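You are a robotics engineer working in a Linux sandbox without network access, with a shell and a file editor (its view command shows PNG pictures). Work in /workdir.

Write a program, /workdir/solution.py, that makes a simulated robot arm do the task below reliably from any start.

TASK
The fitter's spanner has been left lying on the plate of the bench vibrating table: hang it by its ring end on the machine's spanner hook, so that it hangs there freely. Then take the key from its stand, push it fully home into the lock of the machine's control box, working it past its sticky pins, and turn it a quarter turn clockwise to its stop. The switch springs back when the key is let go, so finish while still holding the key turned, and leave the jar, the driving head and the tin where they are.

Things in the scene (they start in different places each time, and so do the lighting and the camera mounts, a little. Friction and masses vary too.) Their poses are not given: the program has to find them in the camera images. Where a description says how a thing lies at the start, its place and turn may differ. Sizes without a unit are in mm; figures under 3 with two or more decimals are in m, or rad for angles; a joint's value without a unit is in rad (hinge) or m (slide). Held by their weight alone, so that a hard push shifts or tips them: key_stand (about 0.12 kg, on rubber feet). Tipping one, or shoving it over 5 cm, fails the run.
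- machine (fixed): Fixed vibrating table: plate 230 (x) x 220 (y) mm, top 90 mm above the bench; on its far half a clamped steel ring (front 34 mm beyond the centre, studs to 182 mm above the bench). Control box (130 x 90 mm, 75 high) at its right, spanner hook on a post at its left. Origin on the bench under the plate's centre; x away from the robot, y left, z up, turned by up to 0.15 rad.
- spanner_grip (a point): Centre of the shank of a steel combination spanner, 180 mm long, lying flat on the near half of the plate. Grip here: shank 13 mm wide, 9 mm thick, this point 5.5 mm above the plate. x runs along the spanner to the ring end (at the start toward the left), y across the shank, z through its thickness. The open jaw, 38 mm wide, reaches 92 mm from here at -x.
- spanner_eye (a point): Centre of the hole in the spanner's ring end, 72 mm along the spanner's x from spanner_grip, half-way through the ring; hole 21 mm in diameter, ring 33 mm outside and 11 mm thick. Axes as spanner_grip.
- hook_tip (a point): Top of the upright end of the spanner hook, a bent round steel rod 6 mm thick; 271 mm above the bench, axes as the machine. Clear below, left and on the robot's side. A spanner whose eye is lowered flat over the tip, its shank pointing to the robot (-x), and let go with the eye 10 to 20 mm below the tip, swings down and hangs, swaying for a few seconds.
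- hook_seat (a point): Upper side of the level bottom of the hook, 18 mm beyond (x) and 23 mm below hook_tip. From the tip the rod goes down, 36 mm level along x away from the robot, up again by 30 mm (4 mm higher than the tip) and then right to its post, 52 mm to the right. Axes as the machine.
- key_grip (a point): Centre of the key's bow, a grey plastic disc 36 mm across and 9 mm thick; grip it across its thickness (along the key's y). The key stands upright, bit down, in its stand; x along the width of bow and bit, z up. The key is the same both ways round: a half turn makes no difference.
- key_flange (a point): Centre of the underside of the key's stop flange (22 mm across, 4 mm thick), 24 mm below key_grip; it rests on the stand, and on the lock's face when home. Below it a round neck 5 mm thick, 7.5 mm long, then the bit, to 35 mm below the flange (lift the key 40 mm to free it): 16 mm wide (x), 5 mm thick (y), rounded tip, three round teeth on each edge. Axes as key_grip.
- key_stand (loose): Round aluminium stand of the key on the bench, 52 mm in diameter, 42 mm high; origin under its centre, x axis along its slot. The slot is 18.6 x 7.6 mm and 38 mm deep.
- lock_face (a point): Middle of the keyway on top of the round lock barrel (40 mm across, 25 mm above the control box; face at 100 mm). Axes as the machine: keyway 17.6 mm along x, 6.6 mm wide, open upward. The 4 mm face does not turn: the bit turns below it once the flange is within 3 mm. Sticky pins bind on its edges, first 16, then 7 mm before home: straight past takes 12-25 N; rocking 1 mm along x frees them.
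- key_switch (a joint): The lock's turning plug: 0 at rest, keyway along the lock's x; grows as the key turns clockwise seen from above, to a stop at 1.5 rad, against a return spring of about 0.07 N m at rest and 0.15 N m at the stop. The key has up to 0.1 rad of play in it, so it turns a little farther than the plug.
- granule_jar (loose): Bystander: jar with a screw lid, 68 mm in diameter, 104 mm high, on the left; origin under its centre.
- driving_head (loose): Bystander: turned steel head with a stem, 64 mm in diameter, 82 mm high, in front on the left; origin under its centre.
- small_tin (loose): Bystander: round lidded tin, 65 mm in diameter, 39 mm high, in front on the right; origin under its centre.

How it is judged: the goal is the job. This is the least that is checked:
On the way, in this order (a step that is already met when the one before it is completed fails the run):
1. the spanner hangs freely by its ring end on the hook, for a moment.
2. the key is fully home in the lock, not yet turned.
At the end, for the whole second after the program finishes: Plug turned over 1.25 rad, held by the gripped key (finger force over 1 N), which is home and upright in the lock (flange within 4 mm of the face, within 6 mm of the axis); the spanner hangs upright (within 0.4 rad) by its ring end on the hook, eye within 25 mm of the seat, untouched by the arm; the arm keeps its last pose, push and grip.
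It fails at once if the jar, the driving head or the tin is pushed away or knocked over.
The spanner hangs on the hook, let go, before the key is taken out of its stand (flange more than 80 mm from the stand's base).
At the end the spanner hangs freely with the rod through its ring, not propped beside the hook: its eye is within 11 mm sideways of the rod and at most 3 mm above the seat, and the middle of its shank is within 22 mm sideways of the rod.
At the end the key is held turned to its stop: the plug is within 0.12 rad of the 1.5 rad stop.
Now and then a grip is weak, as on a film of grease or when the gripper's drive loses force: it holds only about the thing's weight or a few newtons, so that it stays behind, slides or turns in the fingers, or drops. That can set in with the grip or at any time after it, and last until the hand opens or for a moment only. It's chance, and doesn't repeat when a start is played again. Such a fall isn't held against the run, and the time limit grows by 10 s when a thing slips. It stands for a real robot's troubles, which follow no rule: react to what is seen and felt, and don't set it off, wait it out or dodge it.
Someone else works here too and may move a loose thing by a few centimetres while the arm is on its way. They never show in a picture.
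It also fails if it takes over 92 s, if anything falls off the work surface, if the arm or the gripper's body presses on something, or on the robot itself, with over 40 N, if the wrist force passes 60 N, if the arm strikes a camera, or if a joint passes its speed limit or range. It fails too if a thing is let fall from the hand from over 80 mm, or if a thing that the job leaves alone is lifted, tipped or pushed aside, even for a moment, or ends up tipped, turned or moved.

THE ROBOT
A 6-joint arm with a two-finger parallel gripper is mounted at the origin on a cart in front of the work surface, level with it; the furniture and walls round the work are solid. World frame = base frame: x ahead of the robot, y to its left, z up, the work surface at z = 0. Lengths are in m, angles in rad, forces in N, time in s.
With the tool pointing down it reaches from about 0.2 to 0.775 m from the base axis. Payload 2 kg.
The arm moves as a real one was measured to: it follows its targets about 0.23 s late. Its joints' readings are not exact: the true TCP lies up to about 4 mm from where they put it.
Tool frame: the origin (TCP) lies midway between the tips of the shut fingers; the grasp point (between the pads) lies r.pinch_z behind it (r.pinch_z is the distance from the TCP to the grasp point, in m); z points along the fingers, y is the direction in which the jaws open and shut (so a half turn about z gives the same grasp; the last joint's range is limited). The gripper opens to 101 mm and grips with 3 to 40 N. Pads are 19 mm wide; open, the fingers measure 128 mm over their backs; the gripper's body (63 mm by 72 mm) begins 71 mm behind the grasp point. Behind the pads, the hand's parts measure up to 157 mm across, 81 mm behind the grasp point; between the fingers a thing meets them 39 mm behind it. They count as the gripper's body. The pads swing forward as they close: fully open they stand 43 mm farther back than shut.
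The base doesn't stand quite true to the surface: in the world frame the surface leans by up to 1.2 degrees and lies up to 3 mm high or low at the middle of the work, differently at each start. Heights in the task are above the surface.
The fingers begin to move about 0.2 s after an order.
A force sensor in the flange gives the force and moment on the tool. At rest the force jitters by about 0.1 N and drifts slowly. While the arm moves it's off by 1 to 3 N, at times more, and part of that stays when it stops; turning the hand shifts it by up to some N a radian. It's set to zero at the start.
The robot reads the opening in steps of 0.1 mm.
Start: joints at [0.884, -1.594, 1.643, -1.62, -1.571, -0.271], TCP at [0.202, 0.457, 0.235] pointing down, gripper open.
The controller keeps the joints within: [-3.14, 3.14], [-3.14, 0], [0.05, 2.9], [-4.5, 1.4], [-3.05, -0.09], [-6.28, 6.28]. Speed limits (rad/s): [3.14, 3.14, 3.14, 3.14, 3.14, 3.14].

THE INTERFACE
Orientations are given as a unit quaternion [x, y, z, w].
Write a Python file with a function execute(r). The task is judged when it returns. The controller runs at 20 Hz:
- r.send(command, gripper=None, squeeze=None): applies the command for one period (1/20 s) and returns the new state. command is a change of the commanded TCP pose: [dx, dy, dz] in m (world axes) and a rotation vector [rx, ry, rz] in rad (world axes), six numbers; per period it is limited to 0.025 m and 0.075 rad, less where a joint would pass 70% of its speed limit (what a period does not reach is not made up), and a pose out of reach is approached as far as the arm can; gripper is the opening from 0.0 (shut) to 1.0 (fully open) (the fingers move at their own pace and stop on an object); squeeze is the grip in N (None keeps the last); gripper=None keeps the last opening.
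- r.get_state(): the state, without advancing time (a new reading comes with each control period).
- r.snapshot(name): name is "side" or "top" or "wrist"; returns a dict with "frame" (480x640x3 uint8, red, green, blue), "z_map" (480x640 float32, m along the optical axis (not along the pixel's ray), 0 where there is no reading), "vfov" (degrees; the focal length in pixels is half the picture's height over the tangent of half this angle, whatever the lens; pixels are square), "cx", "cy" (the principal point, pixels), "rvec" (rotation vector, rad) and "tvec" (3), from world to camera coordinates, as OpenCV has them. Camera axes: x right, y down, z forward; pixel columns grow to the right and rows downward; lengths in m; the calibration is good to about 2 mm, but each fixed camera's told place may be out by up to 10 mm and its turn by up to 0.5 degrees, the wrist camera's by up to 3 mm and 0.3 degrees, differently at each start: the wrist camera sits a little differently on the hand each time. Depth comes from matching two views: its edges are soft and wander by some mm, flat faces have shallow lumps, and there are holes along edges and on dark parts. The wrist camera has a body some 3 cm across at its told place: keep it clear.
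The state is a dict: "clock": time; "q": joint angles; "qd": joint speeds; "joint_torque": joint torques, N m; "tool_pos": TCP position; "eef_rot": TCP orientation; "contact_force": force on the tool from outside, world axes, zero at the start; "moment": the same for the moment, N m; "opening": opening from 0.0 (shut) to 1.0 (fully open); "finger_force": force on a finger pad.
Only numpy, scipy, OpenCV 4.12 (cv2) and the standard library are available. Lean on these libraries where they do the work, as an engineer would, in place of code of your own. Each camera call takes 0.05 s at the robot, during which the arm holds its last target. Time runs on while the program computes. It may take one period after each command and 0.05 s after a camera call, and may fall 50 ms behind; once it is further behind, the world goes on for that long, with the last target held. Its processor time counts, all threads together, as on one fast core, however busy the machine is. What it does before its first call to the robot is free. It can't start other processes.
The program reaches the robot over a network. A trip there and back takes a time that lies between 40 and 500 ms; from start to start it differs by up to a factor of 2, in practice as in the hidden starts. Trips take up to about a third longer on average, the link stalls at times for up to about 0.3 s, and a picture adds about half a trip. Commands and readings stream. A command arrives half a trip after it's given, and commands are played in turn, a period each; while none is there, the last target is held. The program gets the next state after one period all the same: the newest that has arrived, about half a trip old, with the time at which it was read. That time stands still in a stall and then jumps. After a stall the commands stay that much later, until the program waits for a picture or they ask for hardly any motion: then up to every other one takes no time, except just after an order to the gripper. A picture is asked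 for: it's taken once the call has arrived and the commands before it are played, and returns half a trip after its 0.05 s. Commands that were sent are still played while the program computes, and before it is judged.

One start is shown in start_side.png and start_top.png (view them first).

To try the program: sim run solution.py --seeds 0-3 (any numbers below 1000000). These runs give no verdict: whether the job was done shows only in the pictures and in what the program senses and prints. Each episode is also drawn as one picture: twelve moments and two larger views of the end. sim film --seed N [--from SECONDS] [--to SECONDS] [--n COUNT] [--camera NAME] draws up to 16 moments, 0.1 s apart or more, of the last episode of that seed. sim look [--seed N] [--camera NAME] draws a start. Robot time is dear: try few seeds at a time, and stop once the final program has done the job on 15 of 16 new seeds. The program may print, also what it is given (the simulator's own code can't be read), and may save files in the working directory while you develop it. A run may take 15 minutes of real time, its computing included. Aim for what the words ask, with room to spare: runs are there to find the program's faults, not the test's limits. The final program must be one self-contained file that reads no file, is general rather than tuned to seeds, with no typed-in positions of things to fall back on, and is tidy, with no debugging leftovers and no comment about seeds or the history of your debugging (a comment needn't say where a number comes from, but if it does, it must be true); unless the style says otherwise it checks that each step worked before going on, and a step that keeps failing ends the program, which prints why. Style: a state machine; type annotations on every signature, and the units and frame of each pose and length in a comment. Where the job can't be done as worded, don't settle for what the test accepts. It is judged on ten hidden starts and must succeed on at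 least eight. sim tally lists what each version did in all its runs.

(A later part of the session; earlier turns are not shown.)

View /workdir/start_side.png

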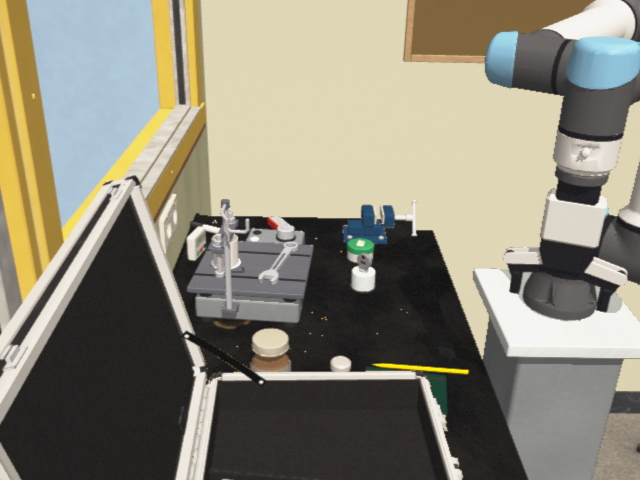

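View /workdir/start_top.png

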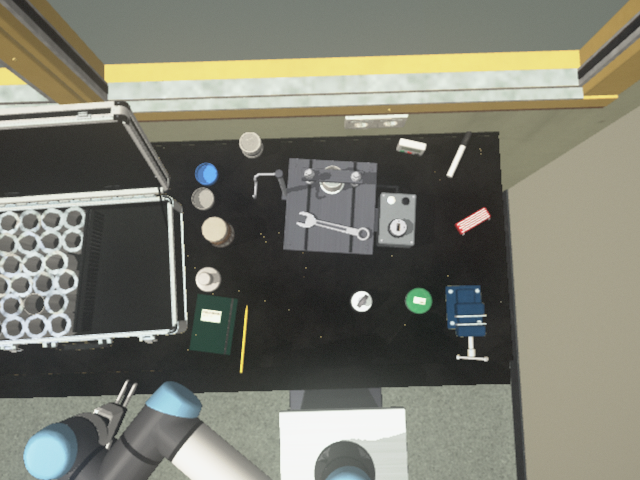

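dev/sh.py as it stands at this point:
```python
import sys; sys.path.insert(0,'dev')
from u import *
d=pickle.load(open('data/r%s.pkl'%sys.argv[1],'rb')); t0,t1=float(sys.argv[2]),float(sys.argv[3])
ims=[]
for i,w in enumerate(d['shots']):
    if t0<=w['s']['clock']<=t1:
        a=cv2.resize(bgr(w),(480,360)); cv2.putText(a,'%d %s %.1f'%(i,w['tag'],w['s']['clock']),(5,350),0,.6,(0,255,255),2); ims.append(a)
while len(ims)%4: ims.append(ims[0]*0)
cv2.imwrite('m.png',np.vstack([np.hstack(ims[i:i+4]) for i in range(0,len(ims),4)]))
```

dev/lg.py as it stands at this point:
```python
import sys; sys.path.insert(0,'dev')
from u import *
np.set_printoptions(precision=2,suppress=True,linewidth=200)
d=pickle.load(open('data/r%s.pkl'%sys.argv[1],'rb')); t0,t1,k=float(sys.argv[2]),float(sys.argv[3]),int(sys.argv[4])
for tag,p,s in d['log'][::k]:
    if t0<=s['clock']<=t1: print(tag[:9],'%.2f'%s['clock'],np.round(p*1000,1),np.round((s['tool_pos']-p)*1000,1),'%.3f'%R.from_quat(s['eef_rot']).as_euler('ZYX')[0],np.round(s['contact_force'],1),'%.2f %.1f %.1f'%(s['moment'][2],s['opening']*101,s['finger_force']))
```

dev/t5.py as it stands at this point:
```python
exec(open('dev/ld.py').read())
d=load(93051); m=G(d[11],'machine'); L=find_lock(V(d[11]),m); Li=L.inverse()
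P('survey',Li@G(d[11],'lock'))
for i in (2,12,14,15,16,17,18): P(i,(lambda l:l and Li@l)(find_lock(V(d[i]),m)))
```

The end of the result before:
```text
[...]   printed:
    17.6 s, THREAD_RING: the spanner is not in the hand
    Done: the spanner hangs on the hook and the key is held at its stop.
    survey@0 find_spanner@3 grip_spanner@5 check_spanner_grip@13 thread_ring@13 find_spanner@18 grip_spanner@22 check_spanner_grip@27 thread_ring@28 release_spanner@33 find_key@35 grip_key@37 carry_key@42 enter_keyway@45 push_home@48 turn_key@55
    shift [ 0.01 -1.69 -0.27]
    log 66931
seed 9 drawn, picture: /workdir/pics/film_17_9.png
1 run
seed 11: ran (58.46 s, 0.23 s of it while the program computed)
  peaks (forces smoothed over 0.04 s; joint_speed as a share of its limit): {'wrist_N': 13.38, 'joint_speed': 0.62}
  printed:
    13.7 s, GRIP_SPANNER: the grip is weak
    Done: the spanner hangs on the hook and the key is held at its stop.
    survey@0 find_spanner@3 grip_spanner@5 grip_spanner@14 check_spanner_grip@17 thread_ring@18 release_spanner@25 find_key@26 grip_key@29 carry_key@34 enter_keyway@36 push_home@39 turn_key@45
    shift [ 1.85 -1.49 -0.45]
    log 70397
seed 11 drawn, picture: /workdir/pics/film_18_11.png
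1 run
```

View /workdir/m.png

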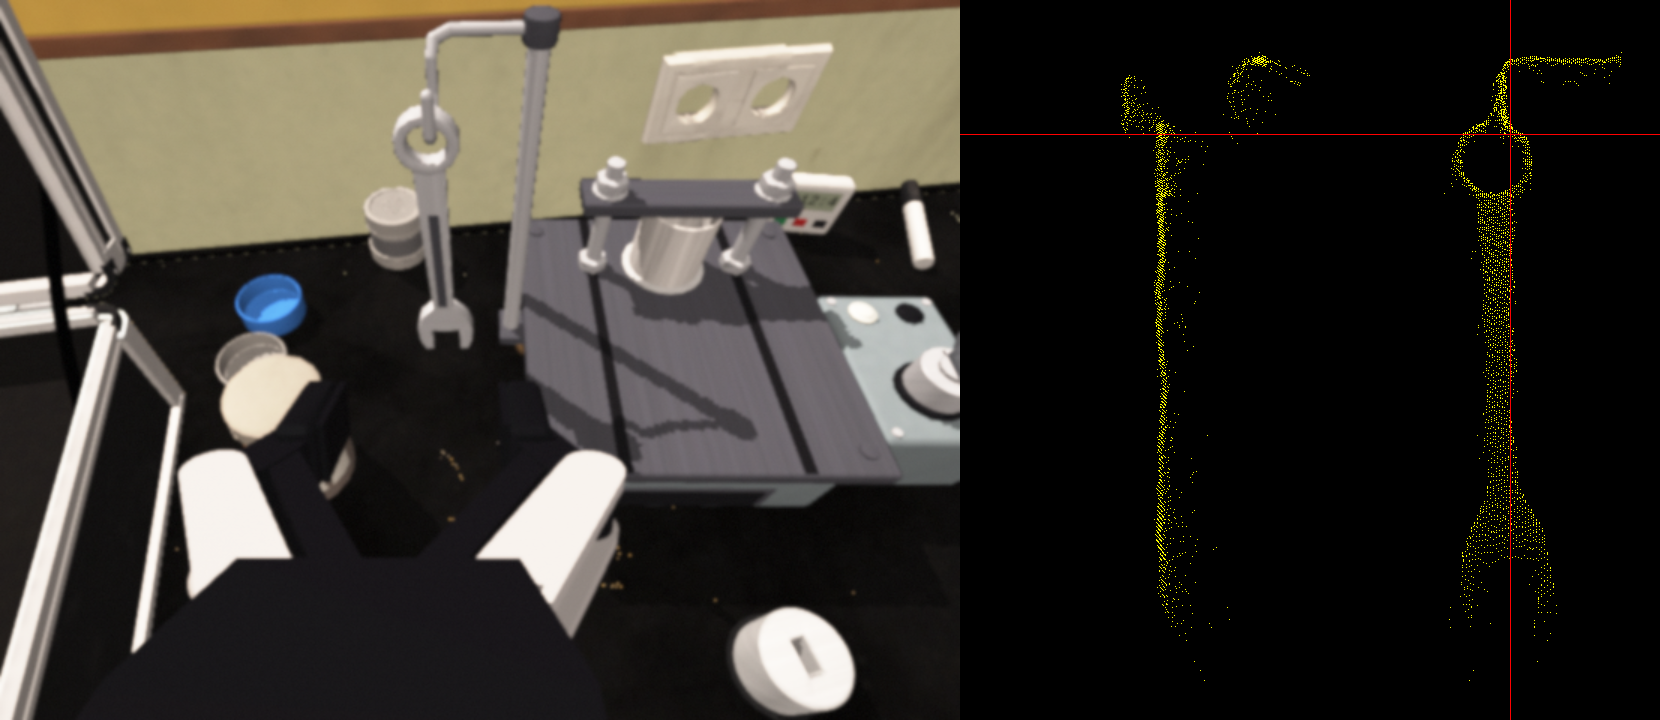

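```bash
cd /workdir; python3 dev/sh.py 25296 31 60; cp m.png m2.png;  python3 dev/sh.py 95607 31 99; python3 -c "
import cv2,numpy as np
cv2.imwrite('m.png',np.vstack([cv2.imread('m2.png'),cv2.imread('m.png')]))"; python3 dev/lg.py 25296 37.5 47 5;python3 dev/lg.py 95607 41 43.5 2
cat > dev/t5.py <<'E'
exec(open('dev/ld.py').read())
verbose()
for n in (25296,95607):
  d=load(n)
  for i,w in enumerate(d):
    if w['tag']=='find_key' and w['s']['clock']>30:
        m=G(w,'machine'); k=find_lying_key(V(w),m); P('%d far'%i,k and m.inverse()@k)
    if w['tag'].startswith('pick'):
        k=refine_key(V(w),k) or k; P('%d near'%i,m.inverse()@k); print((m.inverse()@k).apply(np.array([0,0,-.022]))*1000)
E
python3 dev/t5.py
```

View /workdir/m.png

```text
pick_up_f 37.62 [273.4 -71.9  18.9] [-0.1 -0.3 13.7] 0.016 [-1.9  4.   0.8] -0.05 50.0 0.0
pick_up_f 37.87 [273.3 -72.    6.4] [ 0.2 -0.1 13.7] 0.009 [-1.   3.9  0.3] -0.04 50.0 0.0
pick_up_f 38.12 [273.3 -72.    6.4] [ 0.  -0.   2.6] 0.008 [-1.5  4.2  0.7] -0.04 50.0 0.0
pick_up_f 38.37 [273.3 -72.    6.4] [-0.   0.   0.3] 0.008 [-1.5  4.3  0.4] -0.04 50.0 0.0
pick_up_f 38.62 [273.3 -72.    6.4] [-0.  0.  0.] 0.008 [-1.4  3.7  0.4] -0.06 50.0 0.0
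pick_up_f 38.87 [273.3 -72.    6.4] [ 0.1 -0.2  0.2] 0.008 [-3.8  5.3  8.5] -0.02 33.2 34.9
pick_up_f 39.11 [273.3 -72.    9.5] [ 0.1 -0.2 -2.9] 0.008 [-4.1  5.4  8.6] -0.02 33.2 34.9
pick_up_f 39.37 [273.4 -71.9  25.5] [ -0.2   0.  -15.1] 0.008 [-1.4  3.9 -0.5] -0.04 33.1 36.6
pick_up_f 39.61 [273.5 -71.8  49.8] [ -0.1  -0.2 -27.3] 0.008 [-2.   3.5 -1. ] -0.03 33.1 36.6
pick_up_f 39.87 [273.9 -71.4 119.2] [ -0.   -0.7 -69.4] 0.008 [-1.4  4.8 -2.4] -0.04 33.1 36.6
pick_up_f 40.12 [274.3 -71.1 188.6] [  1.1  -1.8 -76.9] 0.008 [-0.4  3.7 -0.8] -0.05 33.1 36.6
pick_up_f 40.37 [275.9 -70.3 212.1] [ -0.3  -2.1 -34.5] 0.008 [-2.   4.5 -2.1] -0.03 33.1 36.6
pick_up_f 40.62 [319.7 -50.  211.7] [-40.6 -19.3  -4.9] 0.009 [-2.2  2.4 -0.5] -0.03 33.1 36.6
pick_up_f 40.87 [401.4 -12.4 211.1] [-83.6 -40.3   1. ] 0.018 [-0.2  2.9  0. ] -0.06 33.1 36.6
pick_up_f 41.12 [489.3  28.1 210.4] [-96.6 -48.2   3.1] 0.036 [-2.6  3.4 -0. ] -0.04 33.1 36.6
pick_up_f 41.37 [552.1  57.1 209.9] [-74.5 -37.8   3.2] 0.056 [-2.7  4.2 -0.9] -0.03 33.1 36.6
pick_up_f 41.62 [564.5  62.8 203.3] [-23.8 -12.5   7.9] 0.071 [0.6 4.3 0.7] -0.03 33.1 36.6
pick_up_f 41.87 [564.3  62.5 150.4] [-2.8 -1.5 50.1] 0.076 [-1.3  3.1  1. ] -0.04 33.1 36.6
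pick_up_f 42.11 [564.   62.3  97.5] [ 0.8 -0.  59.5] 0.077 [-2.8  3.5 -1.7] -0.05 33.1 36.6
pick_up_f 42.37 [563.9  62.2  90.9] [ 0.4 -0.  16.1] 0.077 [-1.6  4.  -0.9] -0.04 33.1 36.6
pick_up_f 42.62 [563.9  62.2  90.9] [ 0.5 -0.1  2.8] 0.077 [-5.1  3.8 18.2] -0.03 33.1 38.7
pick_up_f 42.87 [563.9  62.2  90.9] [ 1.2 -0.1  2.5] 0.077 [-7.1  4.1 29.6] -0.03 33.1 39.9
pick_up_f 43.12 [563.9  62.2  90.9] [ 1.3 -0.2  2.4] 0.077 [-7.4  3.9 30.9] -0.05 33.1 40.1
pick_up_f 43.37 [563.9  62.2  90.9] [ 1.3 -0.2  2.4] 0.077 [-7.8  4.1 30.8] -0.05 33.1 40.1
pick_up_f 43.62 [563.9  62.2  90.9] [ 1.3 -0.2  2.4] 0.077 [-7.8  3.8 31. ] -0.05 33.1 40.1
pick_up_f 43.87 [563.9  62.2  90.9] [ 1.3 -0.2  2.4] 0.077 [-7.6  3.8 31.8] -0.04 33.1 40.2
pick_up_f 44.12 [563.9  62.2  90.9] [ 1.2 -0.1  2. ] 0.077 [-9.9  4.2 49.4] -0.04 33.1 42.0
pick_up_f 44.37 [563.9  62.2  90.9] [ 1.2 -0.2  1.9] 0.077 [-10.6   4.5  53. ] -0.06 33.1 42.4
pick_up_f 44.62 [563.9  62.2  90.9] [ 1.2 -0.2  1.9] 0.077 [-10.5   4.3  53.5] -0.06 33.1 42.5
pick_up_f 44.87 [563.9  62.2  90.9] [ 1.2 -0.2  1.9] 0.077 [-10.5   4.   53.5] -0.05 33.1 42.5
pick_up_f 45.11 [563.9  62.2  90.9] [ 1.2 -0.2  1.9] 0.077 [-10.5   4.2  53.4] -0.04 33.1 42.5
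pick_up_f 45.37 [565.1  62.1  92.7] [ 0. -0.  0.] 0.077 [-10.3   4.2  53.3] -0.05 33.1 42.5
pick_up_f 45.62 [565.2  62.2 116. ] [ -0.2  -0.1 -22.9] 0.077 [-4.6  3.9 39.1] -0.04 33.1 41.0
pick_up_f 45.87 [565.   62.3 128.2] [ -2.1   0.2 -16.9] 0.077 [-1.4  2.8  0.5] -0.04 50.0 0.0
pick_up_f 46.12 [564.1  62.3  99.3] [-1.2  0.3 20.7] 0.077 [-1.4  4.1  0.3] -0.04 50.0 0.0
pick_up_f 46.37 [564.   62.3  97.9] [-2.3  0.3  2.3] 0.077 [-0.7  3.3  0.5] -0.05 50.0 0.0
pick_up_f 46.62 [564.   62.3  97.9] [-2.5  0.3 -3.5] 0.077 [-1.7  4.   0.6] -0.04 50.0 0.0
pick_up_f 46.86 [564.1  62.3 111.1] [ -2.6   0.3 -17.4] 0.077 [-1.5  3.8  0.5] -0.05 50.0 0.0
pick_up_f 41.02 [ 769.8 -313.    14.1] [-0.5 -0.3 14. ] -0.454 [1.5 1.1 0.5] 0.03 50.0 0.0
pick_up_f 41.12 [ 769.8 -312.9    7. ] [-0.  -0.2 17.1] -0.460 [1.9 0.4 0.3] 0.00 50.0 0.0
pick_up_f 41.23 [ 769.7 -312.9    2.3] [ 0.1 -0.2 16.3] -0.463 [2.7 0.1 0.3] 0.01 50.0 0.0
pick_up_f 41.33 [ 769.7 -312.9    1.6] [ 0.1 -0.1 10.7] -0.465 [2.2 0.  0.1] 0.02 50.0 0.0
pick_up_f 41.42 [ 769.7 -312.9    1.6] [ 0.  -0.   5.5] -0.465 [1.6 0.6 0.5] 0.01 50.0 0.0
pick_up_f 41.52 [ 769.7 -312.9    1.6] [-0.  -0.   2.4] -0.466 [2.6 0.7 0.1] 0.00 50.0 0.0
pick_up_f 41.62 [ 769.7 -312.9    1.6] [-0.  0.  1.] -0.466 [2.3 0.2 0.1] 0.00 50.0 0.0
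pick_up_f 41.73 [ 769.7 -312.9    1.6] [-0.   0.   0.4] -0.466 [2.6 0.4 0.1] 0.00 50.0 0.0
pick_up_f 41.83 [ 769.7 -312.9    1.6] [-0.   0.   0.2] -0.466 [1.9 0.4 0.1] -0.00 50.0 0.0
pick_up_f 41.92 [ 769.7 -312.9    1.6] [0.  0.  0.1] -0.466 [2.1 0.1 0.6] 0.00 50.0 0.0
pick_up_f 42.02 [ 769.7 -312.9    1.6] [-0. -0.  0.] -0.466 [2.7 0.3 0.4] 0.01 50.0 0.0
pick_up_f 42.12 [ 769.7 -312.9    1.6] [-0.  0.  0.] -0.466 [ 2.4  0.4 -0.1] 0.01 39.7 0.0
pick_up_f 42.23 [ 769.7 -312.9    1.6] [0. 0. 0.] -0.466 [2.4 0.5 0.4] 0.00 26.9 0.0
pick_up_f 42.33 [ 769.7 -312.9    1.6] [-0.4 -0.6  0.1] -0.466 [-29.7  12.4  18.1] -0.99 15.8 33.4
pick_up_f 42.42 [ 769.7 -312.9    1.6] [-0.4 -0.5  0.2] -0.466 [-12.2   3.7   7.7] -0.98 15.8 33.3
pick_up_f 42.52 [ 769.7 -312.9    1.6] [-0.4 -0.5  0.2] -0.466 [-12.2   3.8   7.9] -0.98 15.8 33.3
pick_up_f 42.62 [ 769.7 -312.9    1.6] [-0.4 -0.5  0.2] -0.466 [-12.4   3.8   7.9] -0.98 15.8 33.3
pick_up_f 42.73 [ 769.7 -312.9    1.6] [-0.4 -0.5  0.2] -0.466 [-12.3   3.9   8.1] -0.96 15.8 33.3
pick_up_f 42.83 [ 769.7 -312.9    1.6] [-0.2 -0.4  0.1] -0.466 [2.5 0.6 0.3] 0.08 19.8 0.0
pick_up_f 42.92 [ 769.7 -312.9    1.6] [-0. -0.  0.] -0.466 [2.2 0.5 0.4] 0.02 32.4 0.0
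pick_up_f 43.02 [ 769.7 -312.9    1.6] [-0. -0.  0.] -0.466 [2.  0.5 0.3] 0.01 45.2 0.0
pick_up_f 43.12 [ 769.7 -312.9    1.6] [-0. -0.  0.] -0.466 [2.1 0.4 0.5] 0.01 53.0 0.0
pick_up_f 43.23 [ 769.7 -312.9    3.3] [-0.   0.  -1.7] -0.466 [2.3 0.5 0.7] 0.02 53.0 0.0
pick_up_f 43.33 [ 769.8 -312.9    7.9] [-0.1  0.1 -6.2] -0.466 [2.2 0.5 0.7] 0.00 53.0 0.0
pick_up_f 43.42 [ 769.8 -313.    14.4] [ -0.2   0.1 -11.7] -0.466 [2.2 0.5 0. ] 0.01 53.0 0.0
   fit key_shape 508 [-1.25  4.48  1.21] [-0.16 -0.08 -0.  ] q 0.56
   fit key_shape 422 [-0.53  0.45  0.05] [ 0.   -0.02 -0.  ] q 0.66
12 far (array([-385.31, -112.36,   16.75]), array([-161.  ,   15.43,  155.24]))
   fit key_shape 3463 [-1.34  0.35 -0.39] [ 0.16 -0.03  0.06] q 0.70
   fit key_shape 3214 [-0.14  0.06 -0.27] [ 0.05 -0.01  0.  ] q 0.75
13 near (array([-384.59, -110.99,   17.36]), array([-164.17,   -4.97,  161.2 ]))
[-362.66 -112.51   18.27]
   fit key_shape 0 [0. 0. 0.] [0. 0. 0.] q 0.00
   fit key_shape 0 [0. 0. 0.] [0. 0. 0.] q 0.00
14 near (array([-384.59, -110.99,   17.36]), array([-164.17,   -4.97,  161.2 ]))
[-362.66 -112.51   18.27]
   fit key_shape 1748 [-1.92  3.73  1.71] [ 0.03 -0.02 -0.02] q 0.57
   fit key_shape 1410 [1.12 0.55 0.8 ] [-0.01  0.02 -0.01] q 0.70
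15 far (array([-89.47,   0.96, 107.04]), array([-161.61,   -1.27,  154.49]))
   fit key_shape 3189 [-1.49  0.1  -0.05] [-0.01 -0.03  0.01] q 0.75
   fit key_shape 3108 [-0.22 -0.15  0.11] [ 0.01 -0.02  0.07] q 0.85
16 near (array([-89.45,   2.67, 106.97]), array([-167.2 ,   -1.47,  163.14]))
[-67.6    0.47 108.3 ]
   fit key_shape 544 [-2.32  3.79  0.32] [ 0.1  -0.08 -0.14] q 0.72
   fit key_shape 552 [0.21 0.48 0.23] [ 0.04  0.05 -0.06] q 0.72
12 far (array([-130.49,   55.34,   22.06]), array([ 58.52, -13.04, 137.4 ]))
   fit key_shape 0 [0. 0. 0.] [0. 0. 0.] q 0.00
   fit key_shape 0 [0. 0. 0.] [0. 0. 0.] q 0.00
13 far None
   fit key_shape 973 [ 1.09 -0.91 -0.73] [0.01 0.06 0.05] q 0.60
   fit key_shape 992 [-0.38 -0.16  0.08] [ 0.01 -0.01  0.01] q 0.62
14 far (array([ 111.34, -291.9 ,   10.49]), array([-189.11,   -1.95,  162.59]))
   fit key_shape 3666 [-2.23  0.72 -3.32] [-0.01 -0.04 -0.01] q 0.66
   fit key_shape 3445 [-0.21  0.35  0.82] [-0.11 -0.   -0.01] q 0.70
15 near (array([ 114.45, -290.31,   11.66]), array([-193.41,   10.14,  160.76]))
[ 134.97 -298.2    12.47]
   fit key_shape 3700 [ 0.15  0.05 -0.78] [ 0.01 -0.01 -0.  ] q 0.68
   fit key_shape 3457 [0.45 0.08 0.93] [-0.    0.01 -0.  ] q 0.72
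16 near (array([ 114.09, -290.8 ,   11.73]), array([-193.46,    9.37,  160.66]))
[ 134.61 -298.7    12.52]
   fit key_shape 3736 [ 0.58  0.07 -0.72] [-0.02  0.02  0.  ] q 0.66
   fit key_shape 3485 [-2.48  0.    0.79] [-0.03 -0.06  0.  ] q 0.71
17 near (array([ 114.65, -289.02,   12.03]), array([-197.79,   14.78,  160.69]))
[ 134.79 -297.83   12.82]
   fit key_shape 3638 [-1.04 -0.12 -0.3 ] [ 0.06 -0.02 -0.  ] q 0.67
   fit key_shape 3391 [ 1.21 -0.18  0.2 ] [0.05 0.03 0.01] q 0.73
18 near (array([ 114.66, -289.18,   11.79]), array([-197.17,    4.  ,  160.81]))
[ 134.89 -297.79   12.61]
```

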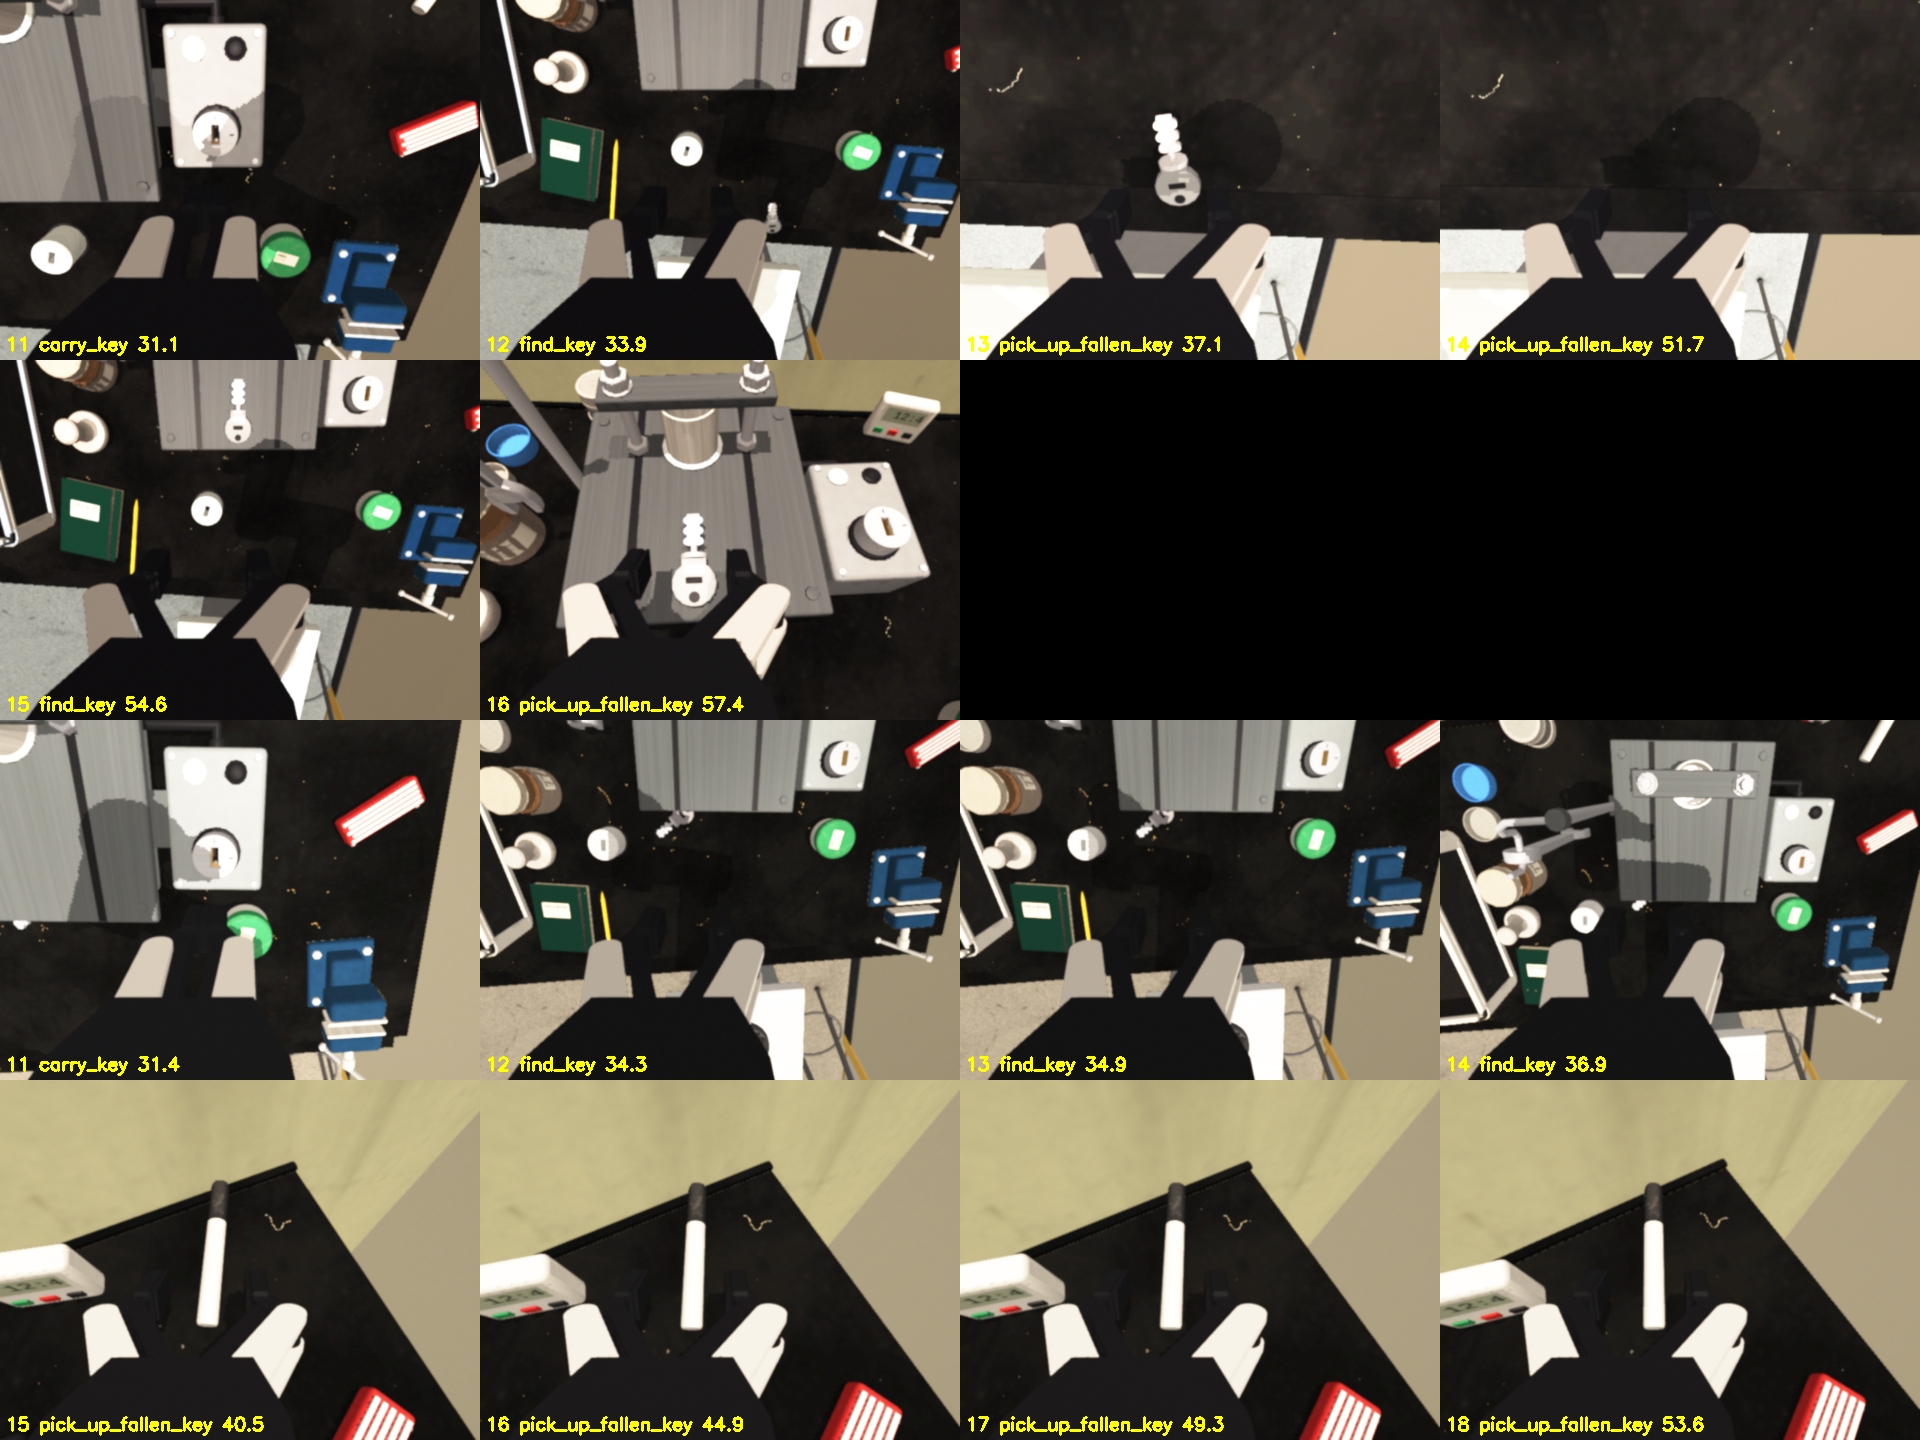

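```bash
cd /workdir; cat > dev/t5.py <<'E'
exec(open('dev/ld.py').read())
def plot(T,s=5):
    T=T*1000; a=np.zeros((400,960,3),np.uint8)
    for i in range(-70,71,10):
        for o in (380,760): cv2.line(a,(o+i*s,0),(o+i*s,480),(40,40,40) if i else (90,90,90))
        cv2.line(a,(0,200+i*s),(960,200+i*s),(40,40,40) if i else (90,90,90))
    for p in T:
        cv2.circle(a,(int(380+p[2]*s),int(200-p[1]*s)),0,(0,255,255) if abs(p[0])<4 else (255,128,0)); cv2.circle(a,(int(760+p[0]*s),int(200-p[1]*s)),0,(0,255,255) if -26<p[2]<-18 else (255,128,0))
    return a
ims=[]
for n,i,j in ((25296,12,13),(25296,15,16),(93051,12,13),(93051,14,15)):
    d=load(n); m=G(d[i],'machine'); k=refine_key(V(d[j]),find_lying_key(V(d[i]),m)); P(n,m.inverse()@k)
    ims.append(plot(V(d[j]).points(k,(-.025,-.04,-.075),(.025,.03,.03))))
    ims.append(cv2.resize(d[j]['frame'][130:330,170:410,::-1],(480,400)))
cv2.imwrite('m.png',np.vstack([np.hstack(ims[i:i+2]) for i in range(0,8,2)]))
E
python3 dev/t5.py
```

View /workdir/m.png

```text
25296 (array([-384.59, -110.99,   17.36]), array([-164.17,   -4.97,  161.2 ]))
25296 (array([-89.45,   2.67, 106.97]), array([-167.2 ,   -1.47,  163.14]))
93051 (array([-260.28,  -92.31,   12.25]), array([197.56,  14.66, 157.37]))
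93051 (array([-72.85,   0.49, 106.68]), array([-155.42,   -0.89,  131.44]))
```

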